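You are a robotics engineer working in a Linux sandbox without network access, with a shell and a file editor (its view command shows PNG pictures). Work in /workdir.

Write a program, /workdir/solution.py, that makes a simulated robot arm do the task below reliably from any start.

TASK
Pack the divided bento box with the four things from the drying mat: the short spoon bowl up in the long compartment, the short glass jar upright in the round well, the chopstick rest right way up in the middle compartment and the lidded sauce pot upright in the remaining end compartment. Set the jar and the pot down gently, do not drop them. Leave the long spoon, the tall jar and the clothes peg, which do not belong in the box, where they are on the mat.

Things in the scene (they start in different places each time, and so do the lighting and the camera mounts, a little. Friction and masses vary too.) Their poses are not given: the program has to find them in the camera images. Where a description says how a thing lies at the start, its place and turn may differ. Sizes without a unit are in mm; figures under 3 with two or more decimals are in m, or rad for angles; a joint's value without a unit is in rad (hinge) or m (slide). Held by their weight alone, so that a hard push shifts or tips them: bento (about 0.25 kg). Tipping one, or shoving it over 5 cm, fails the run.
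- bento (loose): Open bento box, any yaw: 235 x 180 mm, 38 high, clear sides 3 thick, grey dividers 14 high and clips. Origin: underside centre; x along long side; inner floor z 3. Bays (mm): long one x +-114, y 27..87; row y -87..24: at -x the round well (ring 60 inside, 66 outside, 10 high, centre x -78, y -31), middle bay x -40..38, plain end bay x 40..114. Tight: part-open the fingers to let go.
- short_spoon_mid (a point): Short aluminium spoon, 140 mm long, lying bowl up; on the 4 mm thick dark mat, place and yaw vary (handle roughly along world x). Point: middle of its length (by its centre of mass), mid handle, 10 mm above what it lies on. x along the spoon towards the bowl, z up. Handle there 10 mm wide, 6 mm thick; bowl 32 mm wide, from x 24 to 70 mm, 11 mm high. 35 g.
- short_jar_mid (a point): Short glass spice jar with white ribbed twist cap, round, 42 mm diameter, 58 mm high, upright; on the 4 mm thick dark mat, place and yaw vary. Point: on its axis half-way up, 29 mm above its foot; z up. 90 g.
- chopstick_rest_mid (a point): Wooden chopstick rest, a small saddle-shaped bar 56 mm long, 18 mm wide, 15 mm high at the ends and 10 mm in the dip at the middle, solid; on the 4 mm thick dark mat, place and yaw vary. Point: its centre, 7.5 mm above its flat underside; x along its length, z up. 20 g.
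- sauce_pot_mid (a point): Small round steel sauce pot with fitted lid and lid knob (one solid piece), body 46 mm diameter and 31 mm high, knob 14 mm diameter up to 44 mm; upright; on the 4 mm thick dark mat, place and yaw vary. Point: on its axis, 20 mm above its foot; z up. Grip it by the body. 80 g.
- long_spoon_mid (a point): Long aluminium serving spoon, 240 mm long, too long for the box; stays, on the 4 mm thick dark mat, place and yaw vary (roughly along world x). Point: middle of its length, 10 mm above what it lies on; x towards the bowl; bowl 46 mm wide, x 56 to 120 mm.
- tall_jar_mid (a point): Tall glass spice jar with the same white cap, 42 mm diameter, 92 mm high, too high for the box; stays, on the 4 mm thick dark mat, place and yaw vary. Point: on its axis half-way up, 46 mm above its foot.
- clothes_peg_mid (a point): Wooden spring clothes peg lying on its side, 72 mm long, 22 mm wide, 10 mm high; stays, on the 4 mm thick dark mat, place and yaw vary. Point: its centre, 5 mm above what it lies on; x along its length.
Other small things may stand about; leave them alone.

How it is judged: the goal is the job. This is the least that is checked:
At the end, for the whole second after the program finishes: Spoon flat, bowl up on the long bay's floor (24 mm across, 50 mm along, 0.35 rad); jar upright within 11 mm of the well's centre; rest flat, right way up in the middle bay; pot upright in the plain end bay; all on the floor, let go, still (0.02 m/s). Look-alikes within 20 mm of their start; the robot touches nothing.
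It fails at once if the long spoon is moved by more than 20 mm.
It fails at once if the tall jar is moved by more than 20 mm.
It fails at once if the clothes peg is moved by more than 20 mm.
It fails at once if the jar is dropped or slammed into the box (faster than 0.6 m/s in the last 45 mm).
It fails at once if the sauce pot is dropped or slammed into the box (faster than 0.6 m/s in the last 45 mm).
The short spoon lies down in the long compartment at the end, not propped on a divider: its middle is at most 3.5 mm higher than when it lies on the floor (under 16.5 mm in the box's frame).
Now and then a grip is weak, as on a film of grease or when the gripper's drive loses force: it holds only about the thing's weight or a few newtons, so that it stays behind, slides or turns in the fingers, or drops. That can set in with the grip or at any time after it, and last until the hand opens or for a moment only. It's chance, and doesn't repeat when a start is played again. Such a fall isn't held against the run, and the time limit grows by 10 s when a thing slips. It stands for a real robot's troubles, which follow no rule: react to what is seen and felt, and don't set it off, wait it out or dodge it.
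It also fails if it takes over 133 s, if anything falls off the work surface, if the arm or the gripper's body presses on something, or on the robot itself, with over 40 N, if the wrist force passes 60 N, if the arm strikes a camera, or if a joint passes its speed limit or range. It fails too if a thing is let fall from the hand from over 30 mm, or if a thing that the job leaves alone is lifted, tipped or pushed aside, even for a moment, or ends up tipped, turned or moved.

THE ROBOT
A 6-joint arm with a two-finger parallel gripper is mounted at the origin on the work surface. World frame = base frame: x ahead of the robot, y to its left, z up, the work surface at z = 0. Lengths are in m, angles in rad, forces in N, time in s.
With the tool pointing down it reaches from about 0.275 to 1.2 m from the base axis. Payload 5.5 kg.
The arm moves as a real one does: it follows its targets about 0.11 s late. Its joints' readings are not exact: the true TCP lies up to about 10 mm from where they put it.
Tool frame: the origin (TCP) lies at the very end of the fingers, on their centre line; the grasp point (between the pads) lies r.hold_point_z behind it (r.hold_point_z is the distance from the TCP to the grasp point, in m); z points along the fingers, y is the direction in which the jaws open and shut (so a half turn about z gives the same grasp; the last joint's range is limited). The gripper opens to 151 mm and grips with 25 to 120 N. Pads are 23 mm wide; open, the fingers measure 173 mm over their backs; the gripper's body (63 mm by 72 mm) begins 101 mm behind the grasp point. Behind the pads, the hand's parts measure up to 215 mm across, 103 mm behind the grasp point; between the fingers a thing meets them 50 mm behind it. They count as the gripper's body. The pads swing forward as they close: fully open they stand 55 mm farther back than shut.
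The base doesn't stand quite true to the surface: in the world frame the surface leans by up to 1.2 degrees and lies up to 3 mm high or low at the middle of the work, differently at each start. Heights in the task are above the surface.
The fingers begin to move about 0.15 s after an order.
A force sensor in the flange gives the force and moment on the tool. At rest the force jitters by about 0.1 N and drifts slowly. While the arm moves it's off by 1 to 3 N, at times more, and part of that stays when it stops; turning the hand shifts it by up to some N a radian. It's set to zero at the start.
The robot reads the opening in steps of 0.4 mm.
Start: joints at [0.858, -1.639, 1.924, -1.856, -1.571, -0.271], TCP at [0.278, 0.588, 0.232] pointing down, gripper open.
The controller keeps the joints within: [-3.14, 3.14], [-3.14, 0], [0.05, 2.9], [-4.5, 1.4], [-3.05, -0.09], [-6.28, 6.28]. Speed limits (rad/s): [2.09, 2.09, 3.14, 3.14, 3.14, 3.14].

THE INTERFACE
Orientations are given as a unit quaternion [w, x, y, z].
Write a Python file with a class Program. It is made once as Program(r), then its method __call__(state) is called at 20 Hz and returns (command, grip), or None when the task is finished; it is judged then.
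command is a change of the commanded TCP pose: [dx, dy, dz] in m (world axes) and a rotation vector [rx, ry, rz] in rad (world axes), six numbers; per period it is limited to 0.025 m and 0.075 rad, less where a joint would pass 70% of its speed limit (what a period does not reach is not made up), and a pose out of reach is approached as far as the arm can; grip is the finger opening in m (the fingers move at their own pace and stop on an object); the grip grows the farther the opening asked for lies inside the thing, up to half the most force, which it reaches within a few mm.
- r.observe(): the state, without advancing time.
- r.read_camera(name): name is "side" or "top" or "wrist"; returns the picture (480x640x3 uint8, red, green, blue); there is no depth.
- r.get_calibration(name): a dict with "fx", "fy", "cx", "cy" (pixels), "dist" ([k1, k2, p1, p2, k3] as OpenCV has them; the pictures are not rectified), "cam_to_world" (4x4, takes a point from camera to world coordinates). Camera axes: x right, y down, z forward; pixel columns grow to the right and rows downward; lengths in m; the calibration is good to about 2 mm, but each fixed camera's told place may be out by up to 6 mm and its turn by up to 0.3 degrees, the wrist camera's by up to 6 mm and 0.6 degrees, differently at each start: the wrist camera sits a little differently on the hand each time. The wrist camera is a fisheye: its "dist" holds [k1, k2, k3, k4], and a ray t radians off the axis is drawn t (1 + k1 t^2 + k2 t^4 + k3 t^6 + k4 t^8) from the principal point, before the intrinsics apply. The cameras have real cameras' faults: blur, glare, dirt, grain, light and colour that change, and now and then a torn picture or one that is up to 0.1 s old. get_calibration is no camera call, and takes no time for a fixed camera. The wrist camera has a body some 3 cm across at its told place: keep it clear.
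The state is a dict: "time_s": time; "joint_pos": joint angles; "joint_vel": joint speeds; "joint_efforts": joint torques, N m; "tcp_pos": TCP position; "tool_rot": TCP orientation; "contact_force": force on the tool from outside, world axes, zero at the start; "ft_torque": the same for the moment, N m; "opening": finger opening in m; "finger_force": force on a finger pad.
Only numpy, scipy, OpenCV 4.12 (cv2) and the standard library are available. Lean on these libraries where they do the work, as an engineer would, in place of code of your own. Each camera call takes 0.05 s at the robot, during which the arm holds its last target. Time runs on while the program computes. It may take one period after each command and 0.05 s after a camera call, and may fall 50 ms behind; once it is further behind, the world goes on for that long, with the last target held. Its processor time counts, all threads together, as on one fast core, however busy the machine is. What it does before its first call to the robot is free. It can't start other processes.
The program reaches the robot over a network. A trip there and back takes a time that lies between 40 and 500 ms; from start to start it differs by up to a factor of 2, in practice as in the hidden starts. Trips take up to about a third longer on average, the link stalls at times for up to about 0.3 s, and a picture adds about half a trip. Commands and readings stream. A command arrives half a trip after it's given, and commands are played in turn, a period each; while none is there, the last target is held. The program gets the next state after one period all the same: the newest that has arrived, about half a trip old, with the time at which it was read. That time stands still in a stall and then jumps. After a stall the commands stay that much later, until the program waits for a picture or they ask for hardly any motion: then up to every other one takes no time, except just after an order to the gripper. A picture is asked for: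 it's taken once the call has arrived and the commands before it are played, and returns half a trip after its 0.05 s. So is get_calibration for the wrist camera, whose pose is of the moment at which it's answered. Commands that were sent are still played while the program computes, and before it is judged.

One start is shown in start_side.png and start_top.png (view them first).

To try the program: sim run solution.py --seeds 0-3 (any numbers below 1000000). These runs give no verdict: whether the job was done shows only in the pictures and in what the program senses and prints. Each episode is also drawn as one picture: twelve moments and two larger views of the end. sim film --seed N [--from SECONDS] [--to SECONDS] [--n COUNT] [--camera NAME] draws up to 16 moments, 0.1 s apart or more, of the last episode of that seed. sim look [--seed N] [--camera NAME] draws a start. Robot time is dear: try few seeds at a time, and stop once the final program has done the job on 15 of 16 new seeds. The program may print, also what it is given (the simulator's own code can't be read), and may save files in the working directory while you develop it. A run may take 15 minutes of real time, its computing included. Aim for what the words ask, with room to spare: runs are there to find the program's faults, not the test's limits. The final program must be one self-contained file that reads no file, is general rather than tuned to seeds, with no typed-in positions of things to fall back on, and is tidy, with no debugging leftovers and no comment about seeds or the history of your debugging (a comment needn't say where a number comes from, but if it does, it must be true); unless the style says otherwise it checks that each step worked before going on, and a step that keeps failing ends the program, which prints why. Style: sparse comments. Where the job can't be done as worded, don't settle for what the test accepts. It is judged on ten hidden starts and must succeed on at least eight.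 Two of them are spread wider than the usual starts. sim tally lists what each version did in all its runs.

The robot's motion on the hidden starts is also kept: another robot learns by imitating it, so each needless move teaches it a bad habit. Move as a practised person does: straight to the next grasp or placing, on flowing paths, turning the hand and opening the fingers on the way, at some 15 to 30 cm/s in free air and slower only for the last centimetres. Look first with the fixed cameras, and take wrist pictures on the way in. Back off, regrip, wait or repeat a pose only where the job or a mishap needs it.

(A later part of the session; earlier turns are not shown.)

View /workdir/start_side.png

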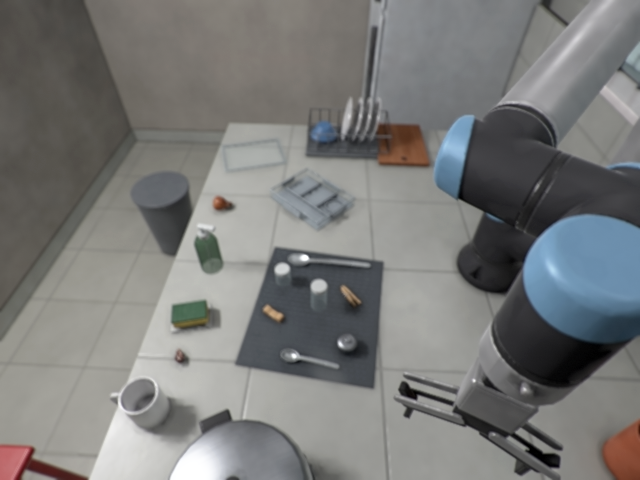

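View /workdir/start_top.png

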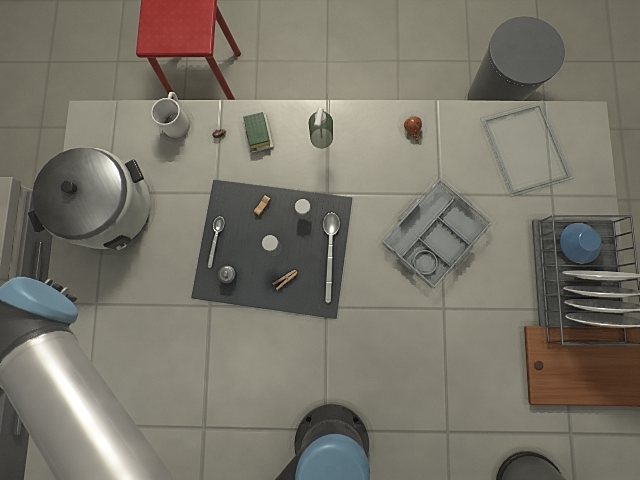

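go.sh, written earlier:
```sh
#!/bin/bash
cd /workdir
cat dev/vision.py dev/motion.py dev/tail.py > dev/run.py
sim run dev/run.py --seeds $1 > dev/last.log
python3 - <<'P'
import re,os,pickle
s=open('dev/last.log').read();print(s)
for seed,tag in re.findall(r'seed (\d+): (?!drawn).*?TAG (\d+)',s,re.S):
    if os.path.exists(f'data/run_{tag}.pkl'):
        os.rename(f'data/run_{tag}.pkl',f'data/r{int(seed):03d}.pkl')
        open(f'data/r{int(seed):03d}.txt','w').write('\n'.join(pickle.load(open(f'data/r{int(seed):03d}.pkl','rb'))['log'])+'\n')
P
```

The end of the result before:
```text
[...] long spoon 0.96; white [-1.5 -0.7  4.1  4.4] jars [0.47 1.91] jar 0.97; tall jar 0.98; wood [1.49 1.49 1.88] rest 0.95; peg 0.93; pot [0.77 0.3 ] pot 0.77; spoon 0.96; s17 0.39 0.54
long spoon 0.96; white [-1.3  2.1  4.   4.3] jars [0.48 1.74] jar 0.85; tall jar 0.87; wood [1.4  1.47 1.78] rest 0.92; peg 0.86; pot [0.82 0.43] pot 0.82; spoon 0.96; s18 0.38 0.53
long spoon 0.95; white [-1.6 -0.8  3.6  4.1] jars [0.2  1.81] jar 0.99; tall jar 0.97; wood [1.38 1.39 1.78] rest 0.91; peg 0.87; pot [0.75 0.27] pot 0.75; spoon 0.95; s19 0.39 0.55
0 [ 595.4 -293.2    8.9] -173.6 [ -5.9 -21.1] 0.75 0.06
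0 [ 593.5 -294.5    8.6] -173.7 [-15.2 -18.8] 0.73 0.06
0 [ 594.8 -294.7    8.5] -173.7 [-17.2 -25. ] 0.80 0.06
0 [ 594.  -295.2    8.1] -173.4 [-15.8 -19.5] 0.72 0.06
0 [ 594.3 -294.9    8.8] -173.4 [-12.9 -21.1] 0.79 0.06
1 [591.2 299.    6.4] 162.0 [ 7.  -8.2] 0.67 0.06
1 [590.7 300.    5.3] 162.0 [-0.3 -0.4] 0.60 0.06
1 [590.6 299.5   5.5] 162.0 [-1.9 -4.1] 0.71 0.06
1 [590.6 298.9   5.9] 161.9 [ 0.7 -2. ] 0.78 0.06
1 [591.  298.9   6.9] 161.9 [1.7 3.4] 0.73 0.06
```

```bash
cd /workdir; dev/go.sh 2-7; for i in 2 3 4 5 6 7; do echo == $i; grep -E "mat |box|gripped|placed|TOUCH|True" data/r00$i.txt; done
```

```text
seed 2: ran (44.42 s, 0.98 s of it while the program computed)
  peaks (forces smoothed over 0.04 s; joint_speed as a share of its limit): {'wrist_N': 38.14, 'joint_speed': 0.33}
  printed:
    TAG 46140
seed 3: ran (43.48 s, 1.06 s of it while the program computed)
  peaks (forces smoothed over 0.04 s; joint_speed as a share of its limit): {'wrist_N': 42.0, 'joint_speed': 0.47}
  printed:
    TAG 90090
seed 4: ran (41.38 s, 1.15 s of it while the program computed)
  peaks (forces smoothed over 0.04 s; joint_speed as a share of its limit): {'wrist_N': 41.12, 'joint_speed': 0.37}
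  printed:
    TAG 43518
seed 5: ran (44.33 s, 1.09 s of it while the program computed)
  peaks (forces smoothed over 0.04 s; joint_speed as a share of its limit): {'wrist_N': 40.13, 'joint_speed': 0.5}
  printed:
    TAG 98148
seed 6: ran (42.44 s, 1.08 s of it while the program computed)
  peaks (forces smoothed over 0.04 s; joint_speed as a share of its limit): {'wrist_N': 48.35, 'joint_speed': 0.31}
  printed:
    TAG 33344
seed 7: ran (43.45 s, 1.03 s of it while the program computed)
  peaks (forces smoothed over 0.04 s; joint_speed as a share of its limit): {'wrist_N': 53.71, 'joint_speed': 0.37}
  printed:
    TAG 55841
seed 2 drawn, picture: /workdir/pics/film_29_2.png
seed 3 drawn, picture: /workdir/pics/film_29_3.png
seed 4 drawn, picture: /workdir/pics/film_29_4.png
seed 5 drawn, picture: /workdir/pics/film_29_5.png
seed 6 drawn, picture: /workdir/pics/film_29_6.png
seed 7 drawn, picture: /workdir/pics/film_29_7.png
6 run

== 2
4.01 mat [0.388  4.4953 0.632 ] [0.5763 0.1759 0.0057] [-0.0174 -0.0181] 0.975 0.724
5.75 gripped 0.040 61.248
7.80 box [-1.0223 -0.8499  8.7217] [ 0.4633 -0.2331  0.0051] [-0.0085 -0.0162] 0.697 0.490
10.04 placed True 5.675
11.89 mat [ 0.1864 -1.5053  0.3124] [0.5765 0.1744 0.006 ] [-0.017  -0.0139] 0.940 0.724
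13.58 gripped 0.043 62.169
15.53 box [-1.9653 -1.5078 -1.9917] [ 0.4613 -0.2346  0.0031] [-0.0087 -0.0161] 0.662 0.948
17.48 placed True 3.183
20.43 mat [-0.8045  3.6031 -0.1162] [0.5757 0.178  0.0059] [-0.0162 -0.0205] 0.974 0.854
22.20 gripped 0.013 62.261
24.60 box [0.889  0.8321 0.3572] [ 0.4622 -0.2338  0.0034] [-0.0089 -0.0165] 0.726 0.777
26.62 placed True 3.729
29.57 mat [-0.3798  0.8662 -1.1989] [0.5753 0.1789 0.0047] [-0.0167 -0.0223] 0.975 0.757
31.31 gripped 0.004 59.640
34.31 box [-0.1844 -1.3953 -0.8018] [ 0.462  -0.2352  0.0026] [-0.0102 -0.0171] 0.649 0.855
36.32 placed True 3.014
40.89 mat [ 0.31   -0.2515 -0.0451] [0.5756 0.1786 0.0046] [-0.0158 -0.0209] 0.976 0.773
42.61 MATTOUCH True -2.011
== 3
5.22 mat [7.1335 2.4311 1.1963] [ 0.5087 -0.1985 -0.0001] [-0.0304  0.0002] 0.979 0.735
6.99 gripped 0.040 61.340
9.04 box [-0.3382  8.7895  7.3192] [0.4529 0.2795 0.0054] [-0.0281  0.0043] 0.804 0.923
11.12 placed True 4.048
14.12 mat [-1.4825 -0.931  -0.299 ] [ 0.5072 -0.1995 -0.0004] [-0.032   0.0046] 0.977 0.762
15.83 gripped 0.043 61.937
18.58 box [ 1.6982 -0.9925  0.0448] [0.4546 0.2785 0.0054] [-0.0271  0.0056] 0.672 0.432
20.45 placed True 2.925
23.10 mat [ 1.8412  3.3913 -0.5709] [ 0.5091 -0.1961 -0.001 ] [-0.0352 -0.0047] 0.978 0.714
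24.77 gripped 0.012 62.484
27.07 box [-0.4653 -0.6113 -1.8533] [0.4541 0.2779 0.0036] [-0.0256  0.0036] 0.589 0.755
28.74 placed True 0.996
30.79 mat [0.4104 0.2151 0.2584] [ 0.5095 -0.1959 -0.0008] [-0.0313 -0.002 ] 0.967 0.778
32.47 gripped 0.004 59.851
34.52 box [-0.8658  1.0638  1.5059] [0.4533 0.279  0.0051] [-0.0262  0.0027] 0.699 0.658
36.44 placed True 3.342
39.96 mat [-0.3765  0.0164  0.1899] [ 0.5091 -0.1959 -0.0006] [-0.0349 -0.0037] 0.974 0.795
41.67 MATTOUCH True -1.493
== 4
3.97 mat [ 6.2871  0.3283 11.2653] [0.5239 0.1675 0.0068] [0.0003 0.0051] 0.922 0.768
5.93 gripped 0.040 61.255
7.73 box [ 5.8297 -8.2957  2.4323] [ 0.4695 -0.2417  0.0112] [0.0077 0.0068] 0.719 0.465
9.56 placed True 2.139
12.21 mat [-0.5908  2.7177 -0.148 ] [0.5233 0.1702 0.0066] [ 0.0026 -0.0012] 0.922 0.886
13.88 gripped 0.043 61.896
16.38 box [-2.7132 -1.3486  0.1258] [ 0.4667 -0.243   0.0114] [0.0072 0.0067] 0.633 0.916
18.19 placed True 2.515
21.19 mat [ 0.4154 -0.8355 -0.4132] [0.5237 0.1693 0.0062] [ 0.0026 -0.0019] 0.963 0.686
22.86 gripped 0.013 62.432
25.51 box [0.7402 0.6302 0.1929] [ 0.4675 -0.2424  0.0116] [0.0059 0.0064] 0.748 0.800
27.27 placed True 1.942
29.18 mat [-0.1809 -2.1554 -0.1711] [0.5235 0.1672 0.006 ] [0.0003 0.0009] 0.912 0.795
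30.85 gripped 0.004 59.350
32.75 box [-0.0031 -0.0011 -2.5917] [ 0.4675 -0.2424  0.009 ] [0.006  0.0064] 0.651 0.845
34.37 placed True 0.420
37.68 mat [ 0.1224  0.4271 -0.1506] [0.5236 0.1676 0.0059] [0.0006 0.0031] 0.919 0.811
39.58 MATTOUCH True -1.132
== 5
4.92 mat [ 7.7368 -0.1881  8.0822] [ 0.5333 -0.0996  0.0009] [-0.0116 -0.009 ] 0.963 0.730
6.69 gripped 0.040 61.419
8.99 box [-3.4124  8.6464 11.0834] [0.4646 0.275  0.0145] [-0.0084  0.0003] 0.643 0.552
11.15 placed True 5.002
13.65 mat [0.0551 0.5535 0.8347] [ 0.5334 -0.0991  0.0017] [-0.0126 -0.0123] 0.963 0.681
15.34 gripped 0.043 62.198
16.74 box [ 1.4549 -2.7076 -2.1871] [0.466  0.2723 0.0123] [-0.008  -0.0009] 0.592 0.913
18.88 placed True 5.476
21.32 mat [ 1.7052 -1.058  -0.9547] [ 0.5351 -0.1001  0.0008] [-0.0176 -0.0114] 0.960 0.714
23.07 gripped 0.013 62.235
25.46 box [ 0.7653  2.6543 -1.2609] [0.4668 0.2749 0.0111] [-0.0111 -0.0023] 0.583 0.735
27.36 placed True 2.969
30.46 mat [ 0.2139  0.009  -1.1131] [ 0.5353 -0.1001 -0.0004] [-0.0184 -0.011 ] 0.955 0.762
32.19 gripped 0.004 58.706
34.70 box [-0.684  -1.2717 -0.0594] [0.4661 0.2737 0.011 ] [-0.0113 -0.0044] 0.706 0.845
36.64 placed True 3.489
40.73 mat [-0.0727 -0.0372 -0.0096] [ 0.5352 -0.1002 -0.0004] [-0.02   -0.0104] 0.957 0.773
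42.52 MATTOUCH True -1.284
== 6
4.09 mat [7.3036 4.1434 5.4996] [0.4794 0.164  0.0063] [-0.0006 -0.0098] 0.913 0.838
5.90 gripped 0.040 61.429
8.10 box [-10.1759  -5.7666   7.2124] [ 0.4496 -0.2762  0.0092] [-0.0025 -0.0036] 0.627 0.506
9.97 placed True 1.769
12.38 mat [ 0.1786 -0.1021  0.6154] [0.4796 0.1639 0.0069] [ 0.0016 -0.0062] 0.939 0.703
14.15 gripped 0.043 61.851
16.45 box [ 0.4668 -0.5617 -1.3002] [ 0.4501 -0.2767  0.0079] [-0.0029 -0.003 ] 0.722 0.948
18.36 placed True 1.554
21.81 mat [-0.3255  2.6917 -0.5757] [0.4793 0.1666 0.0063] [ 0.0022 -0.013 ] 0.953 0.708
23.62 gripped 0.013 62.219
26.37 box [-0.0204  0.0468  0.2266] [ 0.4501 -0.2767  0.0081] [-0.0024 -0.0027] 0.627 0.765
28.07 placed True 0.778
30.27 mat [-0.0426 -3.75   -0.2819] [0.4793 0.1629 0.006 ] [ 0.0036 -0.0026] 0.914 0.757
32.04 gripped 0.004 59.279
33.69 box [0.7865 0.8323 0.4446] [ 0.4509 -0.2758  0.0086] [-0.0019 -0.0025] 0.599 0.848
35.65 placed True 2.986
38.86 mat [ 0.0097 -0.1343 -0.3172] [0.4793 0.1628 0.0057] [ 0.0014 -0.0029] 0.920 0.768
40.57 MATTOUCH True -2.070
== 7
4.47 mat [6.2576 1.9361 5.2057] [ 0.5228 -0.0847  0.0039] [-0.0228 -0.011 ] 0.972 0.681
6.22 gripped 0.040 61.331
8.27 box [0.8564 5.5418 7.5206] [0.62   0.3421 0.0183] [-0.0188 -0.0017] 0.793 0.561
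10.31 placed True 3.492
13.37 mat [-0.813  -1.5169 -0.7187] [ 0.522  -0.0862  0.0032] [-0.0215 -0.012 ] 0.971 0.697
15.40 gripped 0.043 62.342
17.35 box [-0.1188 -1.355   0.002 ] [0.6198 0.3408 0.0183] [-0.0182 -0.0039] 0.661 0.948
19.57 placed True 5.760
22.42 mat [-0.3702 -1.4484  0.159 ] [ 0.5216 -0.0876  0.0034] [-0.0266 -0.0038] 0.961 0.816
24.11 gripped 0.013 61.970
26.76 box [0.2603 0.1441 0.0857] [0.6201 0.3409 0.0183] [-0.0185 -0.0059] 0.790 0.768
28.90 placed True 5.160
31.10 mat [0.1012 3.8405 1.3693] [ 0.5217 -0.0838  0.0047] [-0.0208 -0.0161] 0.970 0.762
32.78 gripped 0.004 58.533
34.59 box [ 1.2187 -0.1434 -2.2362] [0.6213 0.3408 0.0161] [-0.0191 -0.007 ] 0.756 0.848
36.49 placed True 2.509
39.94 mat [-0.6659 -0.5992 -1.3242] [ 0.521  -0.0844  0.0034] [-0.0236 -0.0131] 0.969 0.773
41.64 MATTOUCH True -2.020
```

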